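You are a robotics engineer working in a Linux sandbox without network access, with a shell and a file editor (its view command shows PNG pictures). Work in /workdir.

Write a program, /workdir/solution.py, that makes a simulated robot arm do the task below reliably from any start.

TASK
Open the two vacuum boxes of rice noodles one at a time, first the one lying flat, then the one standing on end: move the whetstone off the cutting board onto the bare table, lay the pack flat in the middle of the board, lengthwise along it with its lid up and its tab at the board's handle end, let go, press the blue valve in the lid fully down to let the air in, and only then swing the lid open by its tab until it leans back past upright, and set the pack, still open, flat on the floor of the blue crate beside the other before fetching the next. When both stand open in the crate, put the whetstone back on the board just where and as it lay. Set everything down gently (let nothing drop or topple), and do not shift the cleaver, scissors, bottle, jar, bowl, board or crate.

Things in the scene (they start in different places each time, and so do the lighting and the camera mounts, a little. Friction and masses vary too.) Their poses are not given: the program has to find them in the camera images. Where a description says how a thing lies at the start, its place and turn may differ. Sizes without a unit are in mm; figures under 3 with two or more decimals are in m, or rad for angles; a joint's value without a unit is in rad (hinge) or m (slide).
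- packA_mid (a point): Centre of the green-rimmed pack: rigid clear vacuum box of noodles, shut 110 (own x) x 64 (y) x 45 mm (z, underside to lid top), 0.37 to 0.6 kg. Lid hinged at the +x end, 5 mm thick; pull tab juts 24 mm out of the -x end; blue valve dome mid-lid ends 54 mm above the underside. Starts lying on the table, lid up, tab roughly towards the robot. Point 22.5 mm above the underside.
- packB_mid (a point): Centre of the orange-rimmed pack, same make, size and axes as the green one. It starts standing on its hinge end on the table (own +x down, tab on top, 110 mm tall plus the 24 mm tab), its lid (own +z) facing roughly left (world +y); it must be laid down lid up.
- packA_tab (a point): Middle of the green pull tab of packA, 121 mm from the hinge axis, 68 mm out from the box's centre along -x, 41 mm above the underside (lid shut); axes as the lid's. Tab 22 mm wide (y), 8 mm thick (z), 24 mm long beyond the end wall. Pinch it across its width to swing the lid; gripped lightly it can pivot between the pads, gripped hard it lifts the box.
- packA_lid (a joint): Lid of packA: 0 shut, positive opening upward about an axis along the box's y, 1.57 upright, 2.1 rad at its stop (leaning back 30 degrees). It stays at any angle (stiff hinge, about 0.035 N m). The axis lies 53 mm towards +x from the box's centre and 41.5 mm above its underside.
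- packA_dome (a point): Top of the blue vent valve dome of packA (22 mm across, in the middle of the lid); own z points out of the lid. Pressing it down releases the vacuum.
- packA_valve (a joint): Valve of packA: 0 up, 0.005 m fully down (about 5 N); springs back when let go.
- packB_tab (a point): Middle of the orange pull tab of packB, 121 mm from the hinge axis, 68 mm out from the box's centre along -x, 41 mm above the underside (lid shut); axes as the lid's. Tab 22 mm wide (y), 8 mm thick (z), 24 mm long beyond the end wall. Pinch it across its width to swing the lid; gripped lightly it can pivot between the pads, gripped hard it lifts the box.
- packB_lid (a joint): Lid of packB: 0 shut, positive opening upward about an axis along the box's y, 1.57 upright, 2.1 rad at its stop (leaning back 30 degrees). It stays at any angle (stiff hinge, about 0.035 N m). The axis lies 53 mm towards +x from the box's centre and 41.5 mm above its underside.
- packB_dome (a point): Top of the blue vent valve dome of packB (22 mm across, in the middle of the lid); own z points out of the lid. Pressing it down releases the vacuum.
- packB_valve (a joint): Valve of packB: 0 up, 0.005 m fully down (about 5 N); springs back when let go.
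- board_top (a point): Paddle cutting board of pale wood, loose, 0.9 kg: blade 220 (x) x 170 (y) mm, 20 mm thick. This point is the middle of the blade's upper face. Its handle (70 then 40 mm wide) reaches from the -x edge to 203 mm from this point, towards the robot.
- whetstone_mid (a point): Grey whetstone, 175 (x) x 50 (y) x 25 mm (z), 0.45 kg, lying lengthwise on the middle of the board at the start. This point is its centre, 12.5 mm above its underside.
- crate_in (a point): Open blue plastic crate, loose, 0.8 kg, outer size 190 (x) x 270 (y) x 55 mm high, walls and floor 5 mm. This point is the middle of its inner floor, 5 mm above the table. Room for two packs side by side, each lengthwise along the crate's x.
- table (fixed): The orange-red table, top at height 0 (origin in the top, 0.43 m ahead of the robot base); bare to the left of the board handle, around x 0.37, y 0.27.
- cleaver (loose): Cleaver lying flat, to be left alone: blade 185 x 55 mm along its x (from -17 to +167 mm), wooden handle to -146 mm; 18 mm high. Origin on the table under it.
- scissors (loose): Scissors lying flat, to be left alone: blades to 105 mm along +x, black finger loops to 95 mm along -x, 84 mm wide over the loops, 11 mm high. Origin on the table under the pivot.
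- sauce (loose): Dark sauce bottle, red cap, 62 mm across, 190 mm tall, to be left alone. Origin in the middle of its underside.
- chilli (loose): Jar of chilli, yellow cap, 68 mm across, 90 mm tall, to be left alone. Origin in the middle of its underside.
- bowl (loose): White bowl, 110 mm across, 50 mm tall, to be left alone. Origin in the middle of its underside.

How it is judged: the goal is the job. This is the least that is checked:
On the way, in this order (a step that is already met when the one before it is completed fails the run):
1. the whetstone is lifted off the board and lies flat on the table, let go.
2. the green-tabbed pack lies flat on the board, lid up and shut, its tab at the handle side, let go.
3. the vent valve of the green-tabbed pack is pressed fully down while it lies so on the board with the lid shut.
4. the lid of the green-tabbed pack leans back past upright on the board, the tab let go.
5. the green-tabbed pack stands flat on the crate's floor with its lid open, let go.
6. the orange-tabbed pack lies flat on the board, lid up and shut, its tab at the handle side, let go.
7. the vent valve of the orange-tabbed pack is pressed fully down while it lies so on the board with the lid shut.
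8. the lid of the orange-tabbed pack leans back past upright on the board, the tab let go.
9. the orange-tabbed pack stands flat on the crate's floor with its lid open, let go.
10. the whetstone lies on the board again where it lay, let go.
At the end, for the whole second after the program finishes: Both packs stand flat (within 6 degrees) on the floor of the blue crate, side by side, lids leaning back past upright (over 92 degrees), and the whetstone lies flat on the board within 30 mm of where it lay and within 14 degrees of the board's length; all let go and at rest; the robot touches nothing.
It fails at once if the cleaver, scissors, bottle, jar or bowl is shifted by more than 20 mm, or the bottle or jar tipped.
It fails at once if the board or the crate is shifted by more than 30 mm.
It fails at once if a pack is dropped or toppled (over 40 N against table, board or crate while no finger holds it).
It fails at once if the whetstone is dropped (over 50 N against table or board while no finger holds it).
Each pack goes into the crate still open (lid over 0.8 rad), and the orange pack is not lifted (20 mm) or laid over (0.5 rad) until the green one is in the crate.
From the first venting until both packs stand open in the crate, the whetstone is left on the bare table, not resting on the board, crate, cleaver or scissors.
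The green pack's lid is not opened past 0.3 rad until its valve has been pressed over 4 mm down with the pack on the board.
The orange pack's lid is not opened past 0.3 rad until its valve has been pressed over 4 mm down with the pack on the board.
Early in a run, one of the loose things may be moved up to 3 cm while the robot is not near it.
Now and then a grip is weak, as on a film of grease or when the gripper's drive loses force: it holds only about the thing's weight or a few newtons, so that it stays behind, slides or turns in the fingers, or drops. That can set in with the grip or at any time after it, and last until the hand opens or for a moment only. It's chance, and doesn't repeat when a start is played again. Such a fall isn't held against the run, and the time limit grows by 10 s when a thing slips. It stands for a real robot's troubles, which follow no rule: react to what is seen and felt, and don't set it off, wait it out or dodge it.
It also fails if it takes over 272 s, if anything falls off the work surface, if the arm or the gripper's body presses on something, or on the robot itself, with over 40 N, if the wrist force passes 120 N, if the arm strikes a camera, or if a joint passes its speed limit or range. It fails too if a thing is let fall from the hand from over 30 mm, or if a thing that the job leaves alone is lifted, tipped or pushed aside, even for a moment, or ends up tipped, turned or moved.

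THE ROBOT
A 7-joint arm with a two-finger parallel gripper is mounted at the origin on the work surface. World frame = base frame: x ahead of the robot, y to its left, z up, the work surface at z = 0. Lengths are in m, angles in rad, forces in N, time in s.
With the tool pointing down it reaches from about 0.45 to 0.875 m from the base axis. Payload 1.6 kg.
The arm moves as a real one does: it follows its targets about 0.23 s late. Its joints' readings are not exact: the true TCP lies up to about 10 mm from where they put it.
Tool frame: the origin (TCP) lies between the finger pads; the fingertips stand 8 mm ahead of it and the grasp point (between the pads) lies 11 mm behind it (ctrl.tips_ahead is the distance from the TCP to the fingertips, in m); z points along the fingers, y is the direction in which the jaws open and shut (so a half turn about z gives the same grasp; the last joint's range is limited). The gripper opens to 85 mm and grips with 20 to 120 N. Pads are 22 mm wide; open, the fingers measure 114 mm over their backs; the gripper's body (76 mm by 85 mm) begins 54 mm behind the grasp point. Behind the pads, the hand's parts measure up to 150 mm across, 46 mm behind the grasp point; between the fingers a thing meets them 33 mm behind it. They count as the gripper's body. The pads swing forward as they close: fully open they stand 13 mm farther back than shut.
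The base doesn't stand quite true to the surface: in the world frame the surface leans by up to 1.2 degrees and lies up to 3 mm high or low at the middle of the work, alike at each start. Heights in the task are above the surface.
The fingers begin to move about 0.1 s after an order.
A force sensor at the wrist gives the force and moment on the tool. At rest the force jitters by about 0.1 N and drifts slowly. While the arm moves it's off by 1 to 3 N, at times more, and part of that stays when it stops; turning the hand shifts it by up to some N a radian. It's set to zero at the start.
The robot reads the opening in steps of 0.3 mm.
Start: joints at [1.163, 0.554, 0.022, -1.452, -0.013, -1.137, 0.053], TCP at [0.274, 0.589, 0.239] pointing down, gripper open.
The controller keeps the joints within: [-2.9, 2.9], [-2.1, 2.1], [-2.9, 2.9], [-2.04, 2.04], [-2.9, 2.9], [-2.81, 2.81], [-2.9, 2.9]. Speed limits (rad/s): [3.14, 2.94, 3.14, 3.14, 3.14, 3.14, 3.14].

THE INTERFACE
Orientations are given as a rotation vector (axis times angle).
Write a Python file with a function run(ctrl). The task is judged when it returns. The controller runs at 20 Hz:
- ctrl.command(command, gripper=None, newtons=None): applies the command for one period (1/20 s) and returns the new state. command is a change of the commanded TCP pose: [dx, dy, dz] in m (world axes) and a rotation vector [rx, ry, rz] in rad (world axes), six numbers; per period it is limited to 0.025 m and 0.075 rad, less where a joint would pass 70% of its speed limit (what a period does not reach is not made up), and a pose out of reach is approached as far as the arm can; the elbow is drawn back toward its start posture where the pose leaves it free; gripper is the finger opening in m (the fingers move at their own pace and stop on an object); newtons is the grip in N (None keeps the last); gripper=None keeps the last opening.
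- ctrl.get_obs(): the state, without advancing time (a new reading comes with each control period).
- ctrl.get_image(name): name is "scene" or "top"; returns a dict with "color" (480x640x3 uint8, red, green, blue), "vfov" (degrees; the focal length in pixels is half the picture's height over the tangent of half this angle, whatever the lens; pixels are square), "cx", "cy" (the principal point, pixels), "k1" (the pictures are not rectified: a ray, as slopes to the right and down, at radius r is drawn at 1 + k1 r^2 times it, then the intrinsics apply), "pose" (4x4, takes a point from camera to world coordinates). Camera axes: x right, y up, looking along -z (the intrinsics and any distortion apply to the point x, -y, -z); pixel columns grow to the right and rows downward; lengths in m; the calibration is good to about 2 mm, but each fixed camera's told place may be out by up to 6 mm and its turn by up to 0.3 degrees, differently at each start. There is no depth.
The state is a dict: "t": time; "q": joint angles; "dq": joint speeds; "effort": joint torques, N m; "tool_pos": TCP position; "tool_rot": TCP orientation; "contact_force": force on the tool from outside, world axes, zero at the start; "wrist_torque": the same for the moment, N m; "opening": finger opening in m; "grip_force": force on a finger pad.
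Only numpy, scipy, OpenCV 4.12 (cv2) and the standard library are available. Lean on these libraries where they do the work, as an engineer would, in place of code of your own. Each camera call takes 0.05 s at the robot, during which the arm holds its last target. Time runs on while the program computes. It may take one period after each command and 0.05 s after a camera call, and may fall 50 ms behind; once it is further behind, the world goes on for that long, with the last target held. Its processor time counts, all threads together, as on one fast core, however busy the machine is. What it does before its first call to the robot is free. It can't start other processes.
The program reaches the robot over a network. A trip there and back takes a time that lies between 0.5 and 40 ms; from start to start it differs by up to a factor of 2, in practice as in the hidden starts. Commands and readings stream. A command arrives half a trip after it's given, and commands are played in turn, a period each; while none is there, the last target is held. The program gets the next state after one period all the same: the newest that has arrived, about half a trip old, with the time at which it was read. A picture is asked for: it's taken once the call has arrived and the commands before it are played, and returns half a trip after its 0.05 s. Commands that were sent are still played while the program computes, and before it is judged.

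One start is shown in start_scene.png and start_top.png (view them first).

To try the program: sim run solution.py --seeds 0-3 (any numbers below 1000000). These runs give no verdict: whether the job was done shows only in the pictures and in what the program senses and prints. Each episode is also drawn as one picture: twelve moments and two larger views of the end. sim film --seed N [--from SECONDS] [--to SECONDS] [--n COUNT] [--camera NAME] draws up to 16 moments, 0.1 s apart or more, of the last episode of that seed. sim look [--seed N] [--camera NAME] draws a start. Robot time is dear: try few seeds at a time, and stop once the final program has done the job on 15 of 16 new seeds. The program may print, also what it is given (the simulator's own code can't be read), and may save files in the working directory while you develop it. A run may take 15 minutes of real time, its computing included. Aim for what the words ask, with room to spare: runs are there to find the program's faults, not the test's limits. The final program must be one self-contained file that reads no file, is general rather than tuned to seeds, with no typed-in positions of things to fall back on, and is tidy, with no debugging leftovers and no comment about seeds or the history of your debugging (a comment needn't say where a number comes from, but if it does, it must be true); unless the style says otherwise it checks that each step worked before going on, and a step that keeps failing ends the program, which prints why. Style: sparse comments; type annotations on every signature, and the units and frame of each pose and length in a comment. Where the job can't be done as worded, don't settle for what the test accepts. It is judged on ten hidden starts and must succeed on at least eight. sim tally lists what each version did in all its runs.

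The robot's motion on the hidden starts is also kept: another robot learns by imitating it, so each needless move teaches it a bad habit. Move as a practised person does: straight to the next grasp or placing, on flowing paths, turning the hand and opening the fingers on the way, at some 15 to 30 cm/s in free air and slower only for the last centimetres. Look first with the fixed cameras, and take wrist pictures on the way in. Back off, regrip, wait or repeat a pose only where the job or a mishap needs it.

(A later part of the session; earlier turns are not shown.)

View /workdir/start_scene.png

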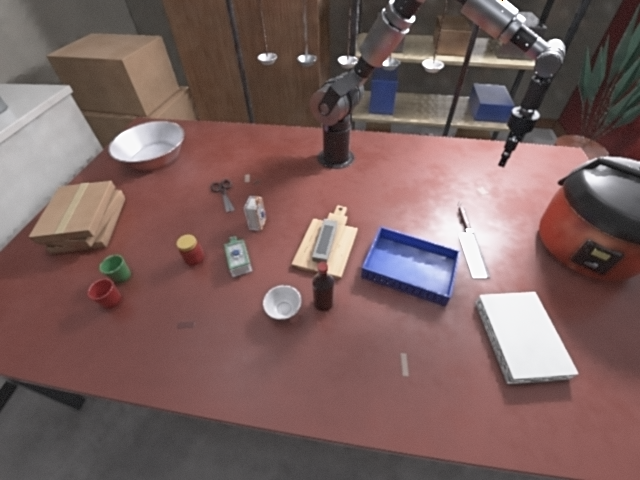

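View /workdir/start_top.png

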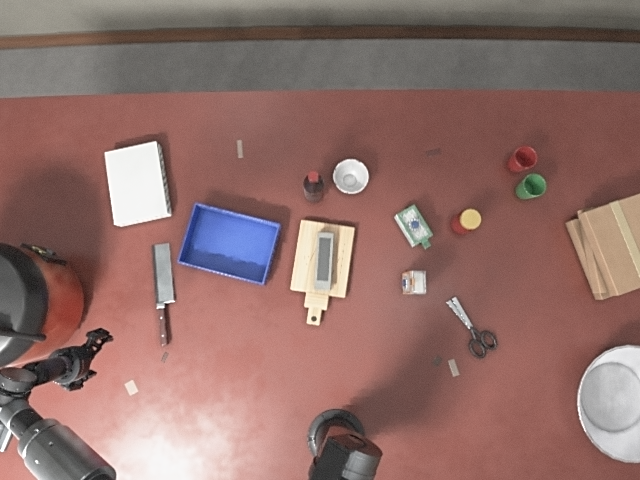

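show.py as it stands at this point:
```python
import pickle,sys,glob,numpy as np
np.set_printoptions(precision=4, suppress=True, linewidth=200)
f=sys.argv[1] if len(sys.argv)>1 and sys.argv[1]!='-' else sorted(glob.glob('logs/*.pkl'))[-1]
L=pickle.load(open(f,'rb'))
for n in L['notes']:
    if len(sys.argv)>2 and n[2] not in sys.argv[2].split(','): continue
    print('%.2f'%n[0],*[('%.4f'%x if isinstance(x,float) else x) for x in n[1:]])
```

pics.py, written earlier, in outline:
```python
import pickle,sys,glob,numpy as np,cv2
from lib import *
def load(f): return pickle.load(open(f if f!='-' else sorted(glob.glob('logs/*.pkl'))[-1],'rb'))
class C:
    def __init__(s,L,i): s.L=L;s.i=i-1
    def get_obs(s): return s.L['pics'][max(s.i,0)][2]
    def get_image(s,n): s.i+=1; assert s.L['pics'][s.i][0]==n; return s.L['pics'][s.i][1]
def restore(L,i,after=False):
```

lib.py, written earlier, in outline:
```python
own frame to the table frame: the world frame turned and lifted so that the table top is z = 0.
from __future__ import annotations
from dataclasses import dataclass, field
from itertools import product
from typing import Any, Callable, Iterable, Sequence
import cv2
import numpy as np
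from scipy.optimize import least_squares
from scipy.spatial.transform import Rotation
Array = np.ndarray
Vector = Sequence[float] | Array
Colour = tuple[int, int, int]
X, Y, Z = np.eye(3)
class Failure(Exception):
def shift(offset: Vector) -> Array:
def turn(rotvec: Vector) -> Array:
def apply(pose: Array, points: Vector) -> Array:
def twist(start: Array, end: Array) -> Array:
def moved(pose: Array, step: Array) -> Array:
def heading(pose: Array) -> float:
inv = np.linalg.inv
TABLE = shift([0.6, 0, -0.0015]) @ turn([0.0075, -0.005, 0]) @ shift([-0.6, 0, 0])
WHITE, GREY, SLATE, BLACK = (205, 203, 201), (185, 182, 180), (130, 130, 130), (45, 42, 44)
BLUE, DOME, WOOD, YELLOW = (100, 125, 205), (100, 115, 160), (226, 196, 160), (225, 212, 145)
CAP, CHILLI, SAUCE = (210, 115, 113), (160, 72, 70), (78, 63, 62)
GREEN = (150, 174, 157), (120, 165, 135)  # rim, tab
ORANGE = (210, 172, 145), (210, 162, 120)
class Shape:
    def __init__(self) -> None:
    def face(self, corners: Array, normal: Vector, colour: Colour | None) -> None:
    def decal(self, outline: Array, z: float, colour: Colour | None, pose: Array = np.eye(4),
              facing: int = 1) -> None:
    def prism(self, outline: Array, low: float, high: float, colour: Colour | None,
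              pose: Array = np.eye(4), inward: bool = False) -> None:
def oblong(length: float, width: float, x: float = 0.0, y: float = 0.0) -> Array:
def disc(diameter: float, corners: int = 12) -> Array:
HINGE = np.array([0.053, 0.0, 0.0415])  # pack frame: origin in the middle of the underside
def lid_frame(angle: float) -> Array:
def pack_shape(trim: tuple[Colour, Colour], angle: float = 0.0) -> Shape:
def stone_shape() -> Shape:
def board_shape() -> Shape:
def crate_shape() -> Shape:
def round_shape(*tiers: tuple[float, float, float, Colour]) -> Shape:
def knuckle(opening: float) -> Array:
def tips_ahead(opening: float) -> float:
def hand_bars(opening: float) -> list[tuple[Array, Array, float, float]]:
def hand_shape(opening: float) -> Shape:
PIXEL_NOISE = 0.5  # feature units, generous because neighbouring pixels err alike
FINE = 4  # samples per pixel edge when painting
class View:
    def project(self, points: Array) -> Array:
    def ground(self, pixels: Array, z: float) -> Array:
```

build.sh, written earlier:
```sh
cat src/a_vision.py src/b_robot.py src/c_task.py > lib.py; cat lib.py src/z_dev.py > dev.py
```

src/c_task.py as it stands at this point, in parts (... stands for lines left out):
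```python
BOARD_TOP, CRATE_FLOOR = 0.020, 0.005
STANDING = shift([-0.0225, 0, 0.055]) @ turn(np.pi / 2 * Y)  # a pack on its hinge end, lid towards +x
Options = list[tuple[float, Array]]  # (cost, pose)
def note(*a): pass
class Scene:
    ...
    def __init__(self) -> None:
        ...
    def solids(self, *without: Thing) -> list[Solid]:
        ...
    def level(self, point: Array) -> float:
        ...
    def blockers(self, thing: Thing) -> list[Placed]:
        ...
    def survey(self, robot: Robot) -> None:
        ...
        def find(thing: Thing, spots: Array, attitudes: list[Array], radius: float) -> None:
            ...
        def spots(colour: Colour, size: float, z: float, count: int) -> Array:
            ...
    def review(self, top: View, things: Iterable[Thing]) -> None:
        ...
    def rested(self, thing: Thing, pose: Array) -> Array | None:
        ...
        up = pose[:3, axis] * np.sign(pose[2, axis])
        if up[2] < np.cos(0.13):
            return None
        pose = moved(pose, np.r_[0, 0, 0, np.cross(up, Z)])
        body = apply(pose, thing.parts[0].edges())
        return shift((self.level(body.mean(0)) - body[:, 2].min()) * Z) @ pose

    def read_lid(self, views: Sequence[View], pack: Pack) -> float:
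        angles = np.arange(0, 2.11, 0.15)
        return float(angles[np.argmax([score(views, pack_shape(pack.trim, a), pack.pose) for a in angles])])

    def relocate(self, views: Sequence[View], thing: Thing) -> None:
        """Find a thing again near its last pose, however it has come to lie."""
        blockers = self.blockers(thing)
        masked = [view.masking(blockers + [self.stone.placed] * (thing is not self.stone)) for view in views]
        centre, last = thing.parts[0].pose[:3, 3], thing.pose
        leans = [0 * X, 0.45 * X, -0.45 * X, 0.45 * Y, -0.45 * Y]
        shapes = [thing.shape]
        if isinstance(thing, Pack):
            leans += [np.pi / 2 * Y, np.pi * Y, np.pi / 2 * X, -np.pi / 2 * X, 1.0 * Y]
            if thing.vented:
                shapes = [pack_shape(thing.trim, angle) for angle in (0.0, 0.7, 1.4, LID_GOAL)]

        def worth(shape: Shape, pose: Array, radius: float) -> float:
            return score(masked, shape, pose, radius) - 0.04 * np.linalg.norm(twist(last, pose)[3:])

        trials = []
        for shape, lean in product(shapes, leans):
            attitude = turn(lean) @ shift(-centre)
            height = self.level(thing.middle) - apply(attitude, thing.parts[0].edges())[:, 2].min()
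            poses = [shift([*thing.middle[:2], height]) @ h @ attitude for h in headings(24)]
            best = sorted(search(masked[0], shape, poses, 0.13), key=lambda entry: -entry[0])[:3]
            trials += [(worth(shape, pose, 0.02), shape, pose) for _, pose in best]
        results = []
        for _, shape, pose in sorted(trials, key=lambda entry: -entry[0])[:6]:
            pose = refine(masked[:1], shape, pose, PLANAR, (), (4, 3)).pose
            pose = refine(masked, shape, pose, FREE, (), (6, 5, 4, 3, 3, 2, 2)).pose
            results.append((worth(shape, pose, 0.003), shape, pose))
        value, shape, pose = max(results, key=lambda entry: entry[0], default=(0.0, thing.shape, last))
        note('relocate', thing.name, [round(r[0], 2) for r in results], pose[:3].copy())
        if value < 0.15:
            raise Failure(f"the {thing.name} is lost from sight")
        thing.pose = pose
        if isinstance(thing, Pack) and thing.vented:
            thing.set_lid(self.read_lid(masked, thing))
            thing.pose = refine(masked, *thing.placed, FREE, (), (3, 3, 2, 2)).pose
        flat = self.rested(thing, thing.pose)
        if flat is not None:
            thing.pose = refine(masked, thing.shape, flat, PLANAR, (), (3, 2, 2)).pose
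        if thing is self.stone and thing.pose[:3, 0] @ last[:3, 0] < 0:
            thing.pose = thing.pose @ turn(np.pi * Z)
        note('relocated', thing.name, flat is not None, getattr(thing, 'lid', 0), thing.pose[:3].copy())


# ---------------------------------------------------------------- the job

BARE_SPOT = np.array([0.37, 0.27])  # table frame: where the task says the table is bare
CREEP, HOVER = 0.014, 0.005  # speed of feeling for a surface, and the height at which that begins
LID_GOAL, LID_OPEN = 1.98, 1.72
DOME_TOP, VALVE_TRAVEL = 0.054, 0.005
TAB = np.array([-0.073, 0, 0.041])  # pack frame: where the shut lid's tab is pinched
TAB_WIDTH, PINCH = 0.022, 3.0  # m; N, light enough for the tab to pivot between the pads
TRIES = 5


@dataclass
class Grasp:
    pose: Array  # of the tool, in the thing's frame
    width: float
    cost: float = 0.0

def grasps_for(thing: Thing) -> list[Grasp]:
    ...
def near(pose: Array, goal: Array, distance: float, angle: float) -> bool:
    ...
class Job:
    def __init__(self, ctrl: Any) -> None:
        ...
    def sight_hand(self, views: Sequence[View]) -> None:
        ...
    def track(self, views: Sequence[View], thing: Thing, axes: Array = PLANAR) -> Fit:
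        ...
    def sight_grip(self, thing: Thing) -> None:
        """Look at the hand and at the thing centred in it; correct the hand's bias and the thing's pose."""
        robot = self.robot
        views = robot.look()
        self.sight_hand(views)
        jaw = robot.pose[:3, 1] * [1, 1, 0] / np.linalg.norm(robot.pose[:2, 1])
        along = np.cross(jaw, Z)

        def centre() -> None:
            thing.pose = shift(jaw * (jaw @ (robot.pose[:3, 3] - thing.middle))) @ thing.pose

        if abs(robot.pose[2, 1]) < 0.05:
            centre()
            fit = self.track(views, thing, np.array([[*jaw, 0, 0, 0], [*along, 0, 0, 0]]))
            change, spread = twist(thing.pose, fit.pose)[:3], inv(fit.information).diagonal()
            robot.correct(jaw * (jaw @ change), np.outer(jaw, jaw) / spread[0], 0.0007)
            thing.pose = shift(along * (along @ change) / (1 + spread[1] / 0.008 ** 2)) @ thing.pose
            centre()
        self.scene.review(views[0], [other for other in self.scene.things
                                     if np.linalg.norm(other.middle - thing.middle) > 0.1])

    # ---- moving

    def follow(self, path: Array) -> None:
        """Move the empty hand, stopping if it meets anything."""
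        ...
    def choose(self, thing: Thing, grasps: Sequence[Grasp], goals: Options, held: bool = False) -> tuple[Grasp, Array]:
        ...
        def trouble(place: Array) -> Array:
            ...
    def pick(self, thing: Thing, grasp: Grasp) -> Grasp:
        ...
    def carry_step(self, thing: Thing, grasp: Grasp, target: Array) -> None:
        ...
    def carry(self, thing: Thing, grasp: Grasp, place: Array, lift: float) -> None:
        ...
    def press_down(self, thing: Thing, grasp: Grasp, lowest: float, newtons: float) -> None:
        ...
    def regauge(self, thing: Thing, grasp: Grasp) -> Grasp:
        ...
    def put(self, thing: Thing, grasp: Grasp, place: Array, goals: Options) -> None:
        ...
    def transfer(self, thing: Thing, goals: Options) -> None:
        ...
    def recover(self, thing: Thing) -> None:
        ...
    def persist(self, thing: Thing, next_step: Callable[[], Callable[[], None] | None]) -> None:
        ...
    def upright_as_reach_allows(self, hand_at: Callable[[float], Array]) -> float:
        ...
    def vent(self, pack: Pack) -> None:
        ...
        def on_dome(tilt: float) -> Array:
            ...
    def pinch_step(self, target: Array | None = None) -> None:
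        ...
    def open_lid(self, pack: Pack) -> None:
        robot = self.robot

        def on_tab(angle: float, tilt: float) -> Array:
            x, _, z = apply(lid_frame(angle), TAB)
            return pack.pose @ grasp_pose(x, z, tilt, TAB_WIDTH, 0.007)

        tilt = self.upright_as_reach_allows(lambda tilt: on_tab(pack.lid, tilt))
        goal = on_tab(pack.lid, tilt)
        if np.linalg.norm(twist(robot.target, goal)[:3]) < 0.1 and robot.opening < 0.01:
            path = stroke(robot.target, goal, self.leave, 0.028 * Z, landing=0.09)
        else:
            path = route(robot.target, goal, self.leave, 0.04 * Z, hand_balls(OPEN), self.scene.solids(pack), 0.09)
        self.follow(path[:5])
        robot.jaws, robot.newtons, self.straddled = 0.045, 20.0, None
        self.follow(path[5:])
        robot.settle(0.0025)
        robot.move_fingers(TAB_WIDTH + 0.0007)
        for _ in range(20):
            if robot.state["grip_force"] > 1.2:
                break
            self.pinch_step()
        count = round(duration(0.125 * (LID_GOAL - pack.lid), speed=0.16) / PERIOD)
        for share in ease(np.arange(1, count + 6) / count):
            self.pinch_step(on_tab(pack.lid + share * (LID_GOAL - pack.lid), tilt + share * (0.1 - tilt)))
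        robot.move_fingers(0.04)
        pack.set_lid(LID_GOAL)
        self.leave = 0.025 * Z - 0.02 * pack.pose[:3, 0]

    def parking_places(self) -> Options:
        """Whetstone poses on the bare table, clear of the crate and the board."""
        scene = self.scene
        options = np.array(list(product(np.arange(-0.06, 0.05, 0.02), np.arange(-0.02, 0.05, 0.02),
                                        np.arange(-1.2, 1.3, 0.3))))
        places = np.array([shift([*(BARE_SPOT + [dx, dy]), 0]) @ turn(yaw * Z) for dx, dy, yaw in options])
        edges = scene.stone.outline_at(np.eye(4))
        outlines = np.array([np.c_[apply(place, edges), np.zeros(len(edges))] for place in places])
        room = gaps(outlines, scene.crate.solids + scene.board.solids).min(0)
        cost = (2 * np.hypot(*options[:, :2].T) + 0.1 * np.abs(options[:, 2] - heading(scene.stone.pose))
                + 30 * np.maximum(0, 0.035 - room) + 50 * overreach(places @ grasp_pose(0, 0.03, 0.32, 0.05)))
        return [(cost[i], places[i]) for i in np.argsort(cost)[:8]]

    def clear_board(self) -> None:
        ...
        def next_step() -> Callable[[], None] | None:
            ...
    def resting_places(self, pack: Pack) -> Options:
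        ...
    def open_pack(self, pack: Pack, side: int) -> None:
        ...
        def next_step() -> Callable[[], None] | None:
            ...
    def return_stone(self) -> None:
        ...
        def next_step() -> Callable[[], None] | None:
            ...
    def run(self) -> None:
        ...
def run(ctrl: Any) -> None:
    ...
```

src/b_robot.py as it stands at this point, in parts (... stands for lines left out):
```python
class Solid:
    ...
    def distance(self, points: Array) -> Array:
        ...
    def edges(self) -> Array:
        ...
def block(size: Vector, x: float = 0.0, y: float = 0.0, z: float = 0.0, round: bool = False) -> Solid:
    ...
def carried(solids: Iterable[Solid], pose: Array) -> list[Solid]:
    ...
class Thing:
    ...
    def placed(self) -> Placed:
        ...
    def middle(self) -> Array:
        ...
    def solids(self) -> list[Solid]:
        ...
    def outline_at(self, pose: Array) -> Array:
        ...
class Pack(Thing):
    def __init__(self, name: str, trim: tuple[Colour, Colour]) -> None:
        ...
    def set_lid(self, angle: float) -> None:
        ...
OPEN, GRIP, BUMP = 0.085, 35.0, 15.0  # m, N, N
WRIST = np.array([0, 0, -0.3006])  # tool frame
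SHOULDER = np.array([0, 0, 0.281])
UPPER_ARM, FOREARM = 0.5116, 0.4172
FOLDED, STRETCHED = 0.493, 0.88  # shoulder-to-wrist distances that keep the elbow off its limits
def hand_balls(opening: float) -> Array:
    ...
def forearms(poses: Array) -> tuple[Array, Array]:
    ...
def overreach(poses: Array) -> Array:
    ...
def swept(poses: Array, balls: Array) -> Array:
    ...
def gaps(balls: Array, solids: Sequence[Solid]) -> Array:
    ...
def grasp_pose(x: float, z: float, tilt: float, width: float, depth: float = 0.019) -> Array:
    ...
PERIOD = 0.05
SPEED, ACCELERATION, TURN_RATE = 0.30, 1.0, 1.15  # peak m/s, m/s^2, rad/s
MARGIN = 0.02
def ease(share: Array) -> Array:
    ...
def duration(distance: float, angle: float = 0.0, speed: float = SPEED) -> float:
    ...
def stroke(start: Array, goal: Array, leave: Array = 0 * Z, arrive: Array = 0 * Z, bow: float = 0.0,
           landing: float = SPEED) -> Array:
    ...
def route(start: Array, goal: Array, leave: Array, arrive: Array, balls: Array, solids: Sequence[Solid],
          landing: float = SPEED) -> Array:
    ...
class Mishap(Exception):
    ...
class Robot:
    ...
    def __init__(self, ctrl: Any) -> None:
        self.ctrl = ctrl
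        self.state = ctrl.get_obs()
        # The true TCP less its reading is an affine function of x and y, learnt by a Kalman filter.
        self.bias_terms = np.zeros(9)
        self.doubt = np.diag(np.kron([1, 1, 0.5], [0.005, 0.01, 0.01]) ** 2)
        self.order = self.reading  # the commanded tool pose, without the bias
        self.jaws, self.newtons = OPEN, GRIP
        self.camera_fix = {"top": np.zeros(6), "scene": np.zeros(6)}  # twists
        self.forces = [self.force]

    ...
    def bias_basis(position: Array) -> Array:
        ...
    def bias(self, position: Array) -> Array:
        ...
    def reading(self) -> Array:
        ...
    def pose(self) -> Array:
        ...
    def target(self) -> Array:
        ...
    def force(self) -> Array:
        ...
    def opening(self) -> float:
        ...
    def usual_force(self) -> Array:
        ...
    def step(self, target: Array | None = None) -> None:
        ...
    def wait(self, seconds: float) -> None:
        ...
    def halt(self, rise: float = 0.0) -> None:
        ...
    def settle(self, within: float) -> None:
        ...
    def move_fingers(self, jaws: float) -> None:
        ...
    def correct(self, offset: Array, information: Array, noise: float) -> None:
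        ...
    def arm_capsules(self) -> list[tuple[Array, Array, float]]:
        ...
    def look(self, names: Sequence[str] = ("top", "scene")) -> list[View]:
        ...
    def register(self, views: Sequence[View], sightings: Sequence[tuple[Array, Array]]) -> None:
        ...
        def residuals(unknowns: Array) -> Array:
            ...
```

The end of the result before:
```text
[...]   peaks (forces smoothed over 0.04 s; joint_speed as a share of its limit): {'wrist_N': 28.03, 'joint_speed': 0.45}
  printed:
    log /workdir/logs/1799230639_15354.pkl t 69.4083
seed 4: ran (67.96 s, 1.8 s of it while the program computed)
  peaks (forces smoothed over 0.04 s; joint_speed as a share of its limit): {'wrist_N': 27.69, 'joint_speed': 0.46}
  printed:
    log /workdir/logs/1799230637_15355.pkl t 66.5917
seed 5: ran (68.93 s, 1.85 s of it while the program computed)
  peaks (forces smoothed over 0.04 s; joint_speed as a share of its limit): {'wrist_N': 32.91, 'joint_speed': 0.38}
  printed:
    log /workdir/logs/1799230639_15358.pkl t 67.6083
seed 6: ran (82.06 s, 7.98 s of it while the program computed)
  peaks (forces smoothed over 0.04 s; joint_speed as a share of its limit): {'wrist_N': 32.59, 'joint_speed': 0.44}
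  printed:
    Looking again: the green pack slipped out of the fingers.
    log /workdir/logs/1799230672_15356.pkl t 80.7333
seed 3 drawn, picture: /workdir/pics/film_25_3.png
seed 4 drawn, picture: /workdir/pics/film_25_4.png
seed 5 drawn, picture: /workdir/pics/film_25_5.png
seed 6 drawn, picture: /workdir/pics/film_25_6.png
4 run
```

```bash
cd /workdir; for p in 15354 15355 15358; do python3 show.py logs/*_$p.pkl touch,pressed,review,contact,mishap,levelled; echo; done; python3 show.py logs/*_15356.pkl hand,track,touch,pressed,review,contact,mishap,levelled,relocate,relocated
cat > steps.py <<'E'
from pics import *
L=load(sys.argv[1])
for a,o in L['steps']:
    if float(sys.argv[2])<o['t']<float(sys.argv[3]): print('%.2f'%o['t'],'%.4f'%a[1],o['tool_pos'].round(4),o['contact_force'].round(1),o['wrist_torque'].round(2),round(o['grip_force'],1),round(o['opening'],4))
E
```

View /workdir/pics/film_25_6.png

```text
5.75 5 review green pack [-0.0187  0.    ] [-0.0201  0.0004  0.0017] 0.3784 0.1586
9.75 5 touch whetstone -0.0007
17.28 10 touch green pack 0.0023
20.13 12 pressed 0.0056 -0.0026 [-3.6859  1.6028 24.9659] [0.3553 0.735  0.0049]
31.98 16 touch green pack -0.0061
40.84 21 touch orange pack 0.0027
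46.18 25 touch orange pack 0.0011
49.23 27 pressed 0.0060 -0.0049 [-3.3334  2.5103 23.9544] [ 0.5847  0.7058 -0.0055]
60.42 31 touch orange pack -0.0045
67.81 36 touch whetstone 0.0006

5.47 5 review green pack [-0.0093  0.0155] [-0.0092  0.0162  0.0078] 0.4093 0.1747
9.16 5 touch whetstone 0.0009
16.65 10 touch green pack -0.0016
19.60 12 pressed 0.0054 -0.0038 [-3.9452  2.5894 23.1012] [ 0.3788  0.8109 -0.0073]
30.95 16 touch green pack -0.0046
39.10 21 touch orange pack 0.0047
44.46 25 touch orange pack 0.0003
47.49 27 pressed 0.0059 -0.0049 [-5.5508  3.9783 26.9289] [0.7064 1.1048 0.0046]
58.19 31 touch orange pack -0.0034
65.10 36 touch whetstone -0.0010

5.40 5 review green pack [ 0.0186 -0.0131] [ 0.0189 -0.0139 -0.002 ] 0.3473 0.1761
8.90 5 touch whetstone 0.0012
16.49 10 touch green pack 0.0009
19.60 12 pressed 0.0058 -0.0054 [-4.1491  0.817  23.6003] [ 0.2572  0.9597 -0.0132]
30.83 16 touch green pack -0.0044
39.29 21 touch orange pack 0.0029
45.39 25 touch orange pack 0.0003
48.45 27 pressed 0.0054 -0.0050 [-5.5893  1.8977 25.5338] [ 0.4586  1.1944 -0.0049]
59.08 31 touch orange pack -0.0029
66.00 36 touch whetstone -0.0008

5.57 5 hand [ 0.5124 -0.0024  0.0365] [0. 0. 0.] [-0.0009 -0.0077  0.0021] 0.3351 0.6766
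5.57 5 track whetstone [ 0.0042 -0.0003  0.    ] 0.1335 0.3374 [0.0043 0.005 ] 0.2858
5.57 5 review green pack [-0.0183 -0.0091] [-0.0181 -0.0097 -0.0007] 0.3605 0.1760
9.47 5 touch whetstone 0.0011
9.82 7 hand [0.3454 0.3114 0.0183] [-0.0012 -0.0063  0.0006] [ 0.0013  0.0037 -0.0006] 0.3310 0.7440
9.82 7 track whetstone [-0.0032  0.0015  0.    ] 0.1924 0.6242 [0.0011 0.0015] 0.7856
14.28 10 hand [ 0.5874 -0.1874  0.0156] [-0.0011 -0.007   0.0008] [-0.0006 -0.0019  0.0012] 0.3681 0.7617
14.28 10 track green pack [ 0.0025 -0.001   0.    ] 0.0996 0.4947 [0.0018 0.0022] 0.1942
16.79 10 touch green pack 0.0011
17.09 12 hand [ 0.4902 -0.0036  0.0371] [-0.0007 -0.0067  0.001 ] [-0.001   0.      0.0009] 0.4038 0.7820
17.09 12 track green pack [ 0.0004 -0.      0.    ] 0.0741 0.4761 [0.0027 0.0036] 0.2146
19.75 12 pressed 0.0055 -0.0037 [-3.7     1.1071 24.9054] [0.3234 0.8112 0.0366]
19.75 14 hand [ 0.4919 -0.0043  0.0769] [-0.0019 -0.0068 -0.0001] [-0.0018  0.0007  0.0016] 0.3586 0.7369
19.75 14 track green pack [ 0.0008 -0.0001  0.    ] 0.0689 0.5857 [0.004] 0.2040
27.06 16 hand [ 0.4923 -0.0044  0.0357] [-0.0024 -0.0068 -0.0001] [-0.0004 -0.0004  0.0005] 0.4224 0.7770
27.06 16 track green pack [-0.0034  0.0006  0.    ] 0.1225 0.3944 [0.0034 0.0036] 0.1567
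28.04 16 mishap the green pack slipped out of the fingers
28.79 18 hand [0.4959 0.0057 0.0789] [-0.0026 -0.0068 -0.0001] [-0.0012  0.0002  0.0011] 0.3625 0.7789
30.95 20 relocate green pack [np.float64(0.58), np.float64(0.51), np.float64(0.58), np.float64(0.52), np.float64(0.44), np.float64(0.44)] [[ 0.9798  0.1897  0.0632  0.4892]
 [-0.191   0.9815  0.0151 -0.0006]
 [-0.0592 -0.0269  0.9979  0.0252]]
30.95 20 relocated green pack True 1.9500 [[ 0.9838  0.1791  0.0001  0.4932]
 [-0.1791  0.9838  0.     -0.0004]
 [-0.0001 -0.      1.      0.02  ]]
39.88 23 hand [ 0.4935 -0.0004  0.0358] [-0.0029 -0.0068 -0.    ] [-0.0004 -0.0006  0.0005] 0.4169 0.7853
39.88 23 track green pack [0.0006 0.0005 0.    ] 0.1390 0.3985 [0.0038 0.0041] 0.1409
43.97 23 touch green pack -0.0042
44.27 25 hand [0.5736 0.3342 0.0169] [-0.0024 -0.0036 -0.0003] [-0.0004  0.0003  0.0004] 0.2533 0.7605
44.27 25 track green pack [ 0.0017 -0.0028  0.    ] 0.2303 0.5613 [0.0009 0.001 ] 0.4051
48.92 28 hand [ 0.5315 -0.2925  0.0781] [-0.0036 -0.0095  0.    ] [-0.0049  0.0023  0.0032] 0.3981 0.7483
48.92 28 track orange pack [0.0043 0.0005 0.    ] 0.0847 0.5257 [0.0022 0.0012] 0.1695
52.65 28 touch orange pack 0.0028
52.95 30 hand [ 0.5118 -0.032   0.0431] [-0.0028 -0.0071  0.0002] [ 0.001   0.0012 -0.0011] 0.3496 0.9350
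52.95 30 track orange pack [ 0.0012 -0.0016  0.    ] 0.0880 0.8743 [0.0012 0.0015] 0.6569
55.20 32 hand [ 0.5199 -0.0113  0.0359] [-0.0021 -0.007   0.0003] [-0.0032 -0.0023  0.0032] 0.3723 0.7094
55.20 32 track orange pack [ 0.0031 -0.0025  0.    ] 0.0724 0.3629 [0.004  0.0032] 0.1302
58.16 32 touch orange pack 0.0007
58.46 34 hand [ 0.4933 -0.0048  0.0373] [-0.0021 -0.0068  0.0003] [-0.0008  0.0003  0.0007] 0.3930 0.7954
58.46 34 track orange pack [0.0038 0.0024 0.    ] 0.0694 0.4612 [0.0029 0.0036] 0.1632
61.22 34 pressed 0.0059 -0.0049 [-4.0796  3.5337 27.3162] [0.8217 0.9144 0.0488]
61.22 36 hand [ 0.495  -0.0048  0.077 ] [-0.0021 -0.0067  0.0003] [-0.0012  0.0005  0.001 ] 0.3750 0.7492
61.22 36 track orange pack [ 0.0006 -0.0001  0.    ] 0.0640 0.5847 [0.004] 0.1424
68.38 38 hand [ 0.4958 -0.005   0.0358] [-0.0022 -0.0067  0.0003] [-0.0006 -0.0006  0.0007] 0.4102 0.7864
68.38 38 track orange pack [-0.0025  0.0018  0.    ] 0.1322 0.3836 [0.0039 0.0041] 0.1272
71.91 38 touch orange pack -0.0033
72.21 40 hand [0.5769 0.2221 0.0177] [-0.0021 -0.0062  0.0001] [-0.001  0.002  0.001] 0.3320 0.7562
72.21 40 track orange pack [0.0017 0.0004 0.    ] 0.1699 0.5681 [0.001 0.001] 0.2143
75.12 43 hand [0.3457 0.3147 0.0166] [-0.0019 -0.003  -0.0003] [ 0.0004  0.0003 -0.0004] 0.3156 0.7411
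75.12 43 track whetstone [0.0002 0.0002 0.    ] 0.1759 0.5202 [0.0012 0.0016] 0.8979
79.12 43 touch whetstone -0.0005
79.47 45 hand [ 0.5121 -0.0043  0.0365] [-0.0023 -0.0069  0.0004] [-0.0003 -0.0013  0.0005] 0.3639 0.7001
79.47 45 track whetstone [ 0.0013 -0.0004  0.    ] 0.1316 0.3726 [0.0041 0.005 ] 0.2959
```

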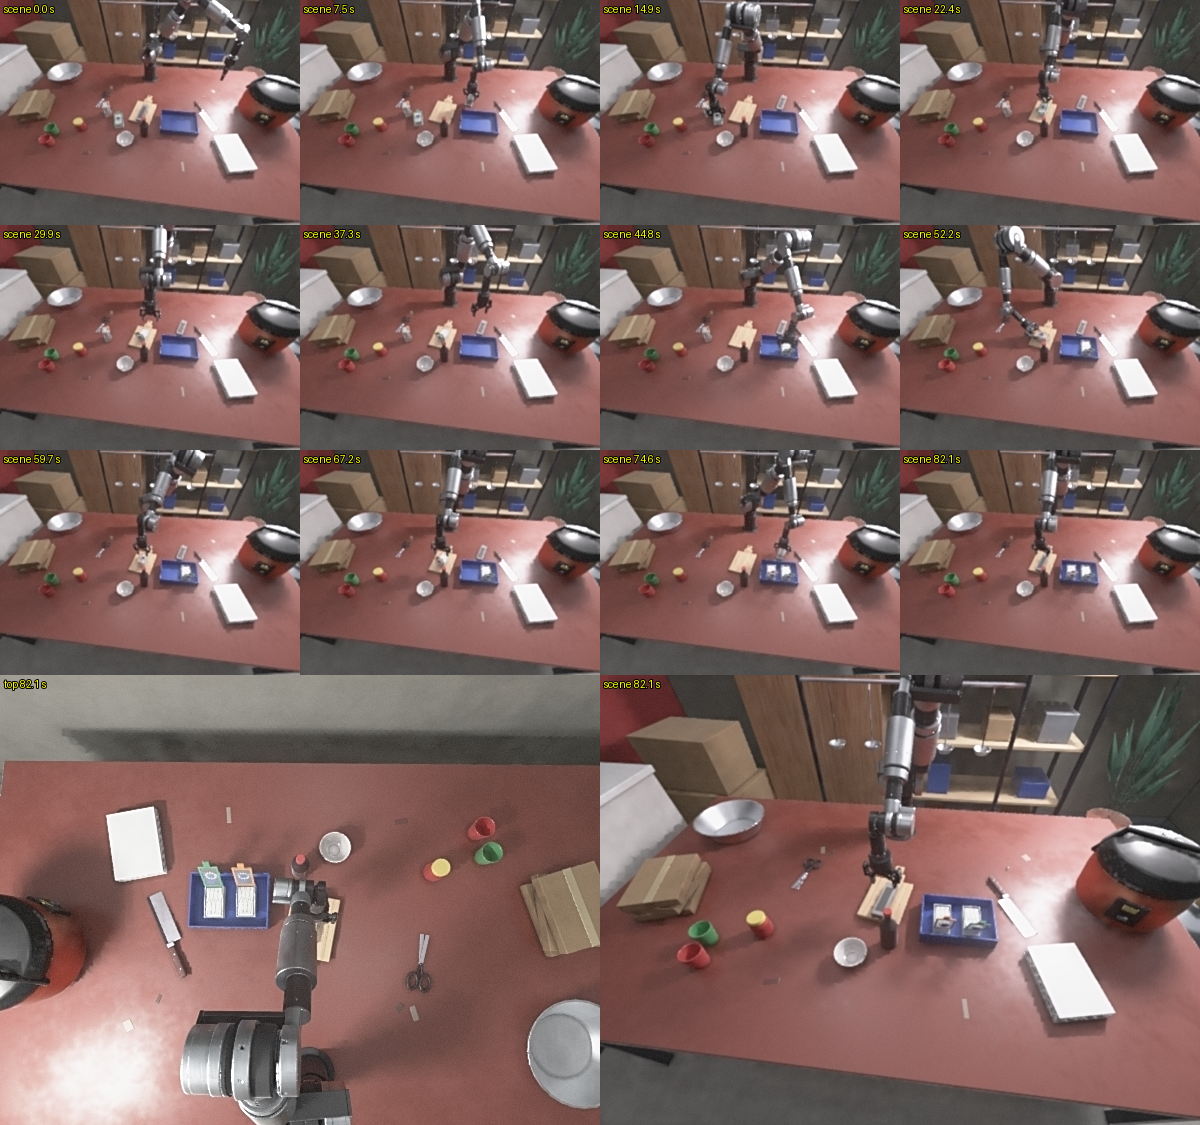

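```bash
cd /workdir; python3 steps.py logs/*_15356.pkl 26.4 28.3; cat > t7.py <<'E'
from pics import *
import lib,time,cProfile,pstats
np.set_printoptions(precision=3,suppress=True,linewidth=200)
lib.note=lambda *a: print(*a)
L=load(sys.argv[1]);j,V=restore(L,int(sys.argv[2])-2);th=getattr(j.scene,sys.argv[3])
if getattr(th,'lid',0) or len(sys.argv)>4: th.vented=True
pr=cProfile.Profile();pr.enable();j.scene.relocate(V,th);pr.disable();pstats.Stats(pr).sort_stats('tottime').print_stats(7)
cv2.imwrite('pics/a.png',np.hstack([draw(v,it,th.middle,5,45) for v in V for it in([],[th.placed])])[...,::-1])
E
OMP_NUM_THREADS=1 python3 t7.py logs/*_15356.pkl 20 green
```

```text
26.41 0.0850 [0.4948 0.0025 0.0373] [ 0.3 -0.6 -0.2] [-0.03 -0.01  0.03] 0.0 0.0849
26.46 0.0850 [0.4948 0.0025 0.0363] [ 0.4 -0.8 -0.3] [-0.02 -0.01  0.03] 0.0 0.0849
26.51 0.0850 [0.4949 0.0026 0.0356] [ 0.2 -0.7  0.1] [-0.02 -0.01  0.02] 0.0 0.0849
26.56 0.0850 [0.4949 0.0026 0.0352] [ 0.3 -0.8  0.2] [-0.03 -0.01  0.03] 0.0 0.0849
26.61 0.0850 [0.4949 0.0026 0.0349] [ 0.2 -0.7  0.3] [-0.02  0.    0.03] 0.0 0.0849
26.66 0.0850 [0.4948 0.0025 0.0346] [ 0.4 -0.6 -0. ] [-0.01 -0.    0.02] 0.0 0.0849
26.71 0.0440 [0.4948 0.0024 0.0343] [ 0.4 -0.8  0.1] [-0.02 -0.01  0.02] 0.0 0.0849
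26.76 0.0440 [0.4947 0.0023 0.0342] [ 0.6 -0.7  0.1] [-0.03 -0.01  0.05] 0.0 0.0849
26.81 0.0440 [0.4946 0.0022 0.034 ] [ 0.5 -0.8  0. ] [-0.03  0.    0.03] 0.0 0.0825
26.86 0.0440 [0.4945 0.0022 0.0338] [ 0.4 -0.6  0. ] [-0.04  0.01  0.02] 0.0 0.0761
26.91 0.0440 [0.4945 0.0022 0.0337] [ 0.2 -0.6  0.2] [-0.01  0.01  0.03] 0.0 0.0694
26.96 0.0440 [0.4946 0.0021 0.0338] [-4.  -0.3 10.5] [-0.19  0.92 -0.01] 37.0 0.0635
27.01 0.0440 [0.4945 0.0021 0.0338] [-1.9 -1.4 18.5] [-0.3   0.42 -0.01] 38.3 0.0635
27.06 0.0440 [0.4945 0.0021 0.0338] [-1.9 -0.9 17.8] [-0.2   0.39  0.01] 38.1 0.0635
27.34 0.0440 [0.4945 0.002  0.0338] [-1.5 -1.  17.9] [-0.21  0.39  0.  ] 38.1 0.0635
27.39 0.0440 [0.4945 0.002  0.0338] [-1.8 -0.8 17.6] [-0.22  0.38  0.  ] 38.1 0.0635
27.44 0.0440 [0.4945 0.002  0.0338] [-1.2 -1.4 13.9] [-0.28  0.29  0.  ] 37.8 0.0635
27.49 0.0440 [0.4945 0.0021 0.0339] [ 1.3 -1.8 -5. ] [-0.17 -0.08  0.05] 39.5 0.0635
27.54 0.0440 [0.4938 0.0023 0.0344] [ 0.7 -0.9 -6.3] [-0.06 -0.03  0.03] 39.8 0.0635
27.59 0.0440 [0.4926 0.0025 0.0361] [ 0.5 -0.6 -6.5] [-0.01  0.02  0.03] 39.8 0.0635
27.64 0.0440 [0.4918 0.0025 0.0394] [ 0.3 -0.5 -6.5] [-0.01  0.09  0.02] 39.8 0.0635
27.69 0.0440 [0.4918 0.0022 0.0443] [ 0.  -0.9 -6.8] [-0.03  0.08  0.04] 39.8 0.0635
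27.74 0.0440 [0.4927 0.0022 0.0505] [-0.5 -1.5 -6.1] [-0.07  0.04  0.03] 39.8 0.0635
27.79 0.0440 [0.4939 0.0029 0.0574] [ 0.2 -1.5 -3.3] [-0.07  0.01  0.04] 39.0 0.0633
27.84 0.0440 [0.4952 0.0047 0.0643] [-0.1 -1.4 -2.5] [-0.11  0.    0.02] 38.6 0.0627
27.89 0.0440 [0.4965 0.0077 0.0708] [ 0.1 -1.9  0.2] [-0.07  0.    0.03] 0.0 0.0563
27.94 0.0440 [0.498  0.0118 0.0765] [ 0.4 -1.5  0.5] [-0.06  0.    0.01] 0.0 0.0489
27.99 0.0440 [0.4995 0.0172 0.081 ] [ 0.6 -2.1  0.6] [-0.06  0.    0.03] 0.0 0.0443
28.04 0.0440 [0.5011 0.0236 0.0841] [ 0.7 -0.2  0.5] [ 0.04 -0.01  0.02] 0.0 0.0441
28.09 0.0850 [0.5023 0.0278 0.0852] [1.2 1.5 0.9] [ 0.1  -0.06  0.02] 0.0 0.0441
28.14 0.0850 [0.5021 0.0275 0.0847] [0.4 0.1 1.2] [ 0.03 -0.02  0.04] 0.0 0.0441
28.19 0.0850 [0.5016 0.0248 0.0831] [ 0.7 -0.6  0.6] [-0.01 -0.01  0.01] 0.0 0.0465
28.24 0.0850 [0.5004 0.0212 0.0812] [ 0.1 -0.6 -0.1] [-0.03  0.01  0.02] 0.0 0.0534
28.29 0.0850 [0.4993 0.0179 0.0796] [ 0.5 -1.2  0.1] [-0.04  0.    0.02] 0.0 0.0609
relocate green pack [np.float64(0.58), np.float64(0.51), np.float64(0.58), np.float64(0.52), np.float64(0.44), np.float64(0.44)] [[ 0.98   0.19   0.063  0.489]
 [-0.191  0.981  0.015 -0.001]
 [-0.059 -0.027  0.998  0.025]]
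relocated green pack True 1.95 [[ 0.984  0.179  0.     0.493]
 [-0.179  0.984  0.    -0.   ]
 [-0.    -0.     1.     0.02 ]]
         490809 function calls (490779 primitive calls) in 7.204 seconds

   Ordered by: internal time
   List reduced from 255 to 7 due to restriction <7>

   ncalls  tottime  percall  cumtime  percall filename:lineno(function)
     1242    4.802    0.004    4.802    0.004 {matchTemplate}
     1610    0.261    0.000    0.325    0.000 /workdir/lib.py:379(likeness)
      322    0.188    0.001    6.314    0.020 /workdir/lib.py:385(search)
    16987    0.166    0.000    0.166    0.000 {method 'reduce' of 'numpy.ufunc' objects}
     2592    0.156    0.000    0.156    0.000 {resize}
     5628    0.127    0.000    0.152    0.000 /workdir/lib.py:237(project)
     1042    0.115    0.000    0.115    0.000 {compare}
```

```bash
cd /workdir; python3 - <<'E'
s=open('src/c_task.py').read()
a=s.index("    def read_lid(");b=s.index("# ---------------------------------------------------------------- the job")
s=s[:a]+'''    def read_lid(self, views: Sequence[View], pack: Pack) -> float:
        """The lid angle that the pictures show; in doubt, the believed one."""
        angles = np.r_[pack.lid, np.arange(0, 2.11, 0.15)]
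        scores = np.array([score(views, pack_shape(pack.trim, angle), pack.pose) for angle in angles])
        scores[0] += 0.03
        note('lid', pack.name, angles[scores.argmax()], scores.round(2))
        return float(angles[scores.argmax()])

    def hunt(self, views: Sequence[View], thing: Thing, shapes: Sequence[Shape], swivel: float) -> tuple[float, Array]:
        """The best score and pose for a fallen thing that has turned about the vertical by at most swivel."""
        last = thing.pose
        leans = [0 * X, 0.45 * X, -0.45 * X, 0.45 * Y, -0.45 * Y]
        if isinstance(thing, Pack):
            leans += [1.0 * Y, np.pi / 2 * Y, np.pi * Y, np.pi / 2 * X, -np.pi / 2 * X]
        bearing = turn(np.arctan2(-last[0, 1], last[1, 1]) * Z)

        def worth(shape: Shape, pose: Array, radius: float) -> float:
            return score(views, shape, pose, radius) - 0.03 * np.linalg.norm(twist(last, pose)[3:])

        trials = []
        for shape, lean in product(shapes, leans):
            attitude = bearing @ turn(lean) @ shift(-thing.parts[0].pose[:3, 3])
            height = self.level(thing.middle) - apply(attitude, thing.parts[0].edges())[:, 2].min()
            poses = [shift([*thing.middle[:2], height]) @ h @ attitude
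                     for h in headings(round(8 * swivel) | 1, 2 * swivel)]
            best = sorted(search(views[0], shape, poses, 0.11), key=lambda entry: -entry[0])[:2]
            trials += [(worth(shape, pose, 0.02), shape, pose) for _, pose in best]
        results = [(0.0, last)]
        for _, shape, pose in sorted(trials, key=lambda entry: -entry[0])[:4]:
            pose = refine(views[:1], shape, pose, PLANAR, (), (4, 3)).pose
            pose = refine(views, shape, pose, FREE, (), (6, 5, 4, 3, 3, 2, 2)).pose
            results.append((worth(shape, pose, 0.003), pose))
        note('hunt', thing.name, np.round([r[0] for r in results], 2), np.round([r[1][2, 2] for r in results], 2))
        return max(results, key=lambda entry: entry[0])

    def relocate(self, views: Sequence[View], thing: Thing) -> None:
        """Find a thing again near its last pose, however it has come to lie."""
        others = self.blockers(thing) + [self.stone.placed] * (thing is not self.stone)
        views = [view.masking(others) for view in views]
        may_be_open = isinstance(thing, Pack) and thing.vented
        value, pose = self.hunt(views, thing, [thing.shape], 0.8)
        if value < 0.4:
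            shapes = [pack_shape(thing.trim, angle) for angle in (0, 1.0, LID_GOAL)] if may_be_open else [thing.shape]
            value, pose = max((value, pose), self.hunt(views, thing, shapes, np.pi), key=lambda entry: entry[0])
        if value < 0.15:
            raise Failure(f"the {thing.name} is lost from sight")
        if thing is self.stone and pose[:3, 0] @ thing.pose[:3, 0] < 0:
            pose = pose @ turn(np.pi * Z)
        thing.pose = pose
        if may_be_open:
            thing.set_lid(self.read_lid(views, thing))
            thing.pose = refine(views, *thing.placed, FREE, (), (3, 3, 2, 2)).pose
        flat = self.rested(thing, thing.pose)
        if flat is not None:
            thing.pose = refine(views, thing.shape, flat, PLANAR, (), (3, 2, 2)).pose
        note('relocated', thing.name, flat is not None, getattr(thing, 'lid', 0), thing.pose[:3, 3].copy(), thing.pose[2, :3].copy())


'''+s[b:]
s=s.replace("""                                     if np.linalg.norm(other.middle - thing.middle) > 0.1])
""","""                                     if np.linalg.norm(other.middle - thing.middle) > 0.1])
        if isinstance(thing, Pack) and thing.lid >= LID_OPEN:
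            covers = [(hand_shape(robot.opening), robot.pose), self.scene.bottle.placed]
            if self.scene.read_lid([view.masking(covers, 1) for view in views], thing) < np.pi / 2:
                raise Mishap(f"the lid of the {thing.name} does not lean back")
""")
s=s.replace("""        count = round(duration(0.125 * (LID_GOAL - pack.lid), speed=0.16) / PERIOD)
        for share in ease(np.arange(1, count + 6) / count):
            self.pinch_step(on_tab(pack.lid + share * (LID_GOAL - pack.lid), tilt + share * (0.1 - tilt)))
""","""        start = pack.lid
        count = round(duration(0.125 * (LID_GOAL - start), speed=0.17) / PERIOD)
        for share in ease(np.arange(1, count + 6) / count):
            self.pinch_step(on_tab(start + share * (LID_GOAL - start), tilt + share * (0.1 - tilt)))
""")
s=s.replace("""                + 30 * np.maximum(0, 0.035 - room) +""","""                + 30 * np.maximum(0, 0.035 - room) + 30 * np.maximum(0, leftmost - BARE_SPOT[1] - 0.1)
                +""").replace("        cost = (2 * np.hypot","        leftmost = outlines[..., 1].max(1)\n        cost = (2 * np.hypot")
open('src/c_task.py','w').write(s)
s=open('src/b_robot.py').read()
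s=s.replace("        self.bias_terms = np.zeros(9)\n","        # Its height starts with the slope that was felt in setting things down at different places.\n        self.bias_terms = np.r_[np.zeros(7), 0.018, 0.009]\n")
s=s.replace("np.diag(np.kron([1, 1, 0.5], [0.005, 0.01, 0.01]) ** 2)","np.diag(np.r_[0.005, 0.01, 0.01, 0.005, 0.01, 0.01, 0.0025, 0.003, 0.003] ** 2)")
open('src/b_robot.py','w').write(s)
E
cat > src/y_inject.py <<'E'

import random as _rnd, json as _js
_PLAN = _js.load(open('/workdir/plan.json'))   # carry number -> [tick, mode]
_INJ = dict(n=0, tick=None, jaws=None, left=0)
_put0, _step0 = Job.put, Robot.step
_seen = {}
def _put(self, thing, grasp, place, goals):
    key = '%s%s' % (thing.name[0], 'T' if thing.pose[2, 2] < .4 else 'C' if getattr(thing, 'lid', 0) else 'B' if place[2, 3] > .01 else 'P')
    todo = _PLAN.get(key, [])
    if todo:
        _INJ.update(ev=todo.pop(0), a=self.robot.pose[:2, 3], b=(place @ grasp.pose)[:2, 3], w=grasp.width, left=None, key=key)
    try: _put0(self, thing, grasp, place, goals)
    finally: _INJ['ev'] = None
def _step(self, target=None):
    ev, jaws = _INJ.get('ev'), self.jaws
    if ev:
        f = np.linalg.norm(self.pose[:2, 3] - _INJ['a']) / np.linalg.norm(_INJ['b'] - _INJ['a'])
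        if _INJ['left'] is None and f >= ev[0]:
            _INJ['left'] = ev[2]; note('inject', _INJ['key'], ev, self.pose[:3, 3])
        if _INJ['left'] and jaws < _INJ['w']:
            _INJ['left'] -= 1; self.jaws = _INJ['w'] + ev[1]
    _step0(self, target); self.jaws = jaws
Job.put, Robot.step = _put, _step
E
echo 'cat lib.py src/y_inject.py src/z_dev.py > inj.py' >> build.sh; sh build.sh; OMP_NUM_THREADS=1 python3 fake.py 6 11
echo '{"wP":[[0.35,0.003,6]],"gB":[[0.65,0.003,6]],"gC":[[0.97,0.003,6]],"oT":[[0.5,0.003,6]],"wB":[[0.7,0.003,6]]}' > plan.json; sim run inj.py --seeds 7-8
```

```text
seed 6 51.7 2.3 ora c1.73 t-0.95 y1.2 | ora c0.56 t-0.00 y-0.2 | ora c0.12 t-0.00 y0.0 [2.04 1.12 1.14 2.71] 1.55 0.0000
seed 11 51.5 2.3 ora c1.66 t-0.80 y1.3 | ora c0.64 t-0.00 y-0.3 | ora c0.25 t-0.00 y0.2 [2.01 1.22 1.14 2.57] 1.5 0.0000
seed 7: ran (35.66 s, 2.75 s of it while the program computed)
  peaks (forces smoothed over 0.04 s; joint_speed as a share of its limit): {'wrist_N': 95.68, 'joint_speed': 0.18}
  printed:
    Looking again: the whetstone slipped out of the fingers.
    Looking again: the fingers did not close on the whetstone.
    Looking again: the fingers did not close on the whetstone.
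    Looking again: the fingers did not close on the whetstone.
    Stopped: the fingers did not close on the whetstone, after 5 tries.
    log /workdir/logs/1799230834_25282.pkl t 34.3333
seed 8: ran (35.51 s, 2.58 s of it while the program computed)
  peaks (forces smoothed over 0.04 s; joint_speed as a share of its limit): {'wrist_N': 17.74, 'joint_speed': 0.18}
  printed:
    Looking again: the whetstone slipped out of the fingers.
    Looking again: the fingers did not close on the whetstone.
    Looking again: the fingers did not close on the whetstone.
    Looking again: the fingers did not close on the whetstone.
    Stopped: the fingers did not close on the whetstone, after 5 tries.
    log /workdir/logs/1799230837_25281.pkl t 34.175
seed 7 drawn, picture: /workdir/pics/film_27_7.png
seed 8 drawn, picture: /workdir/pics/film_27_8.png
2 run
```

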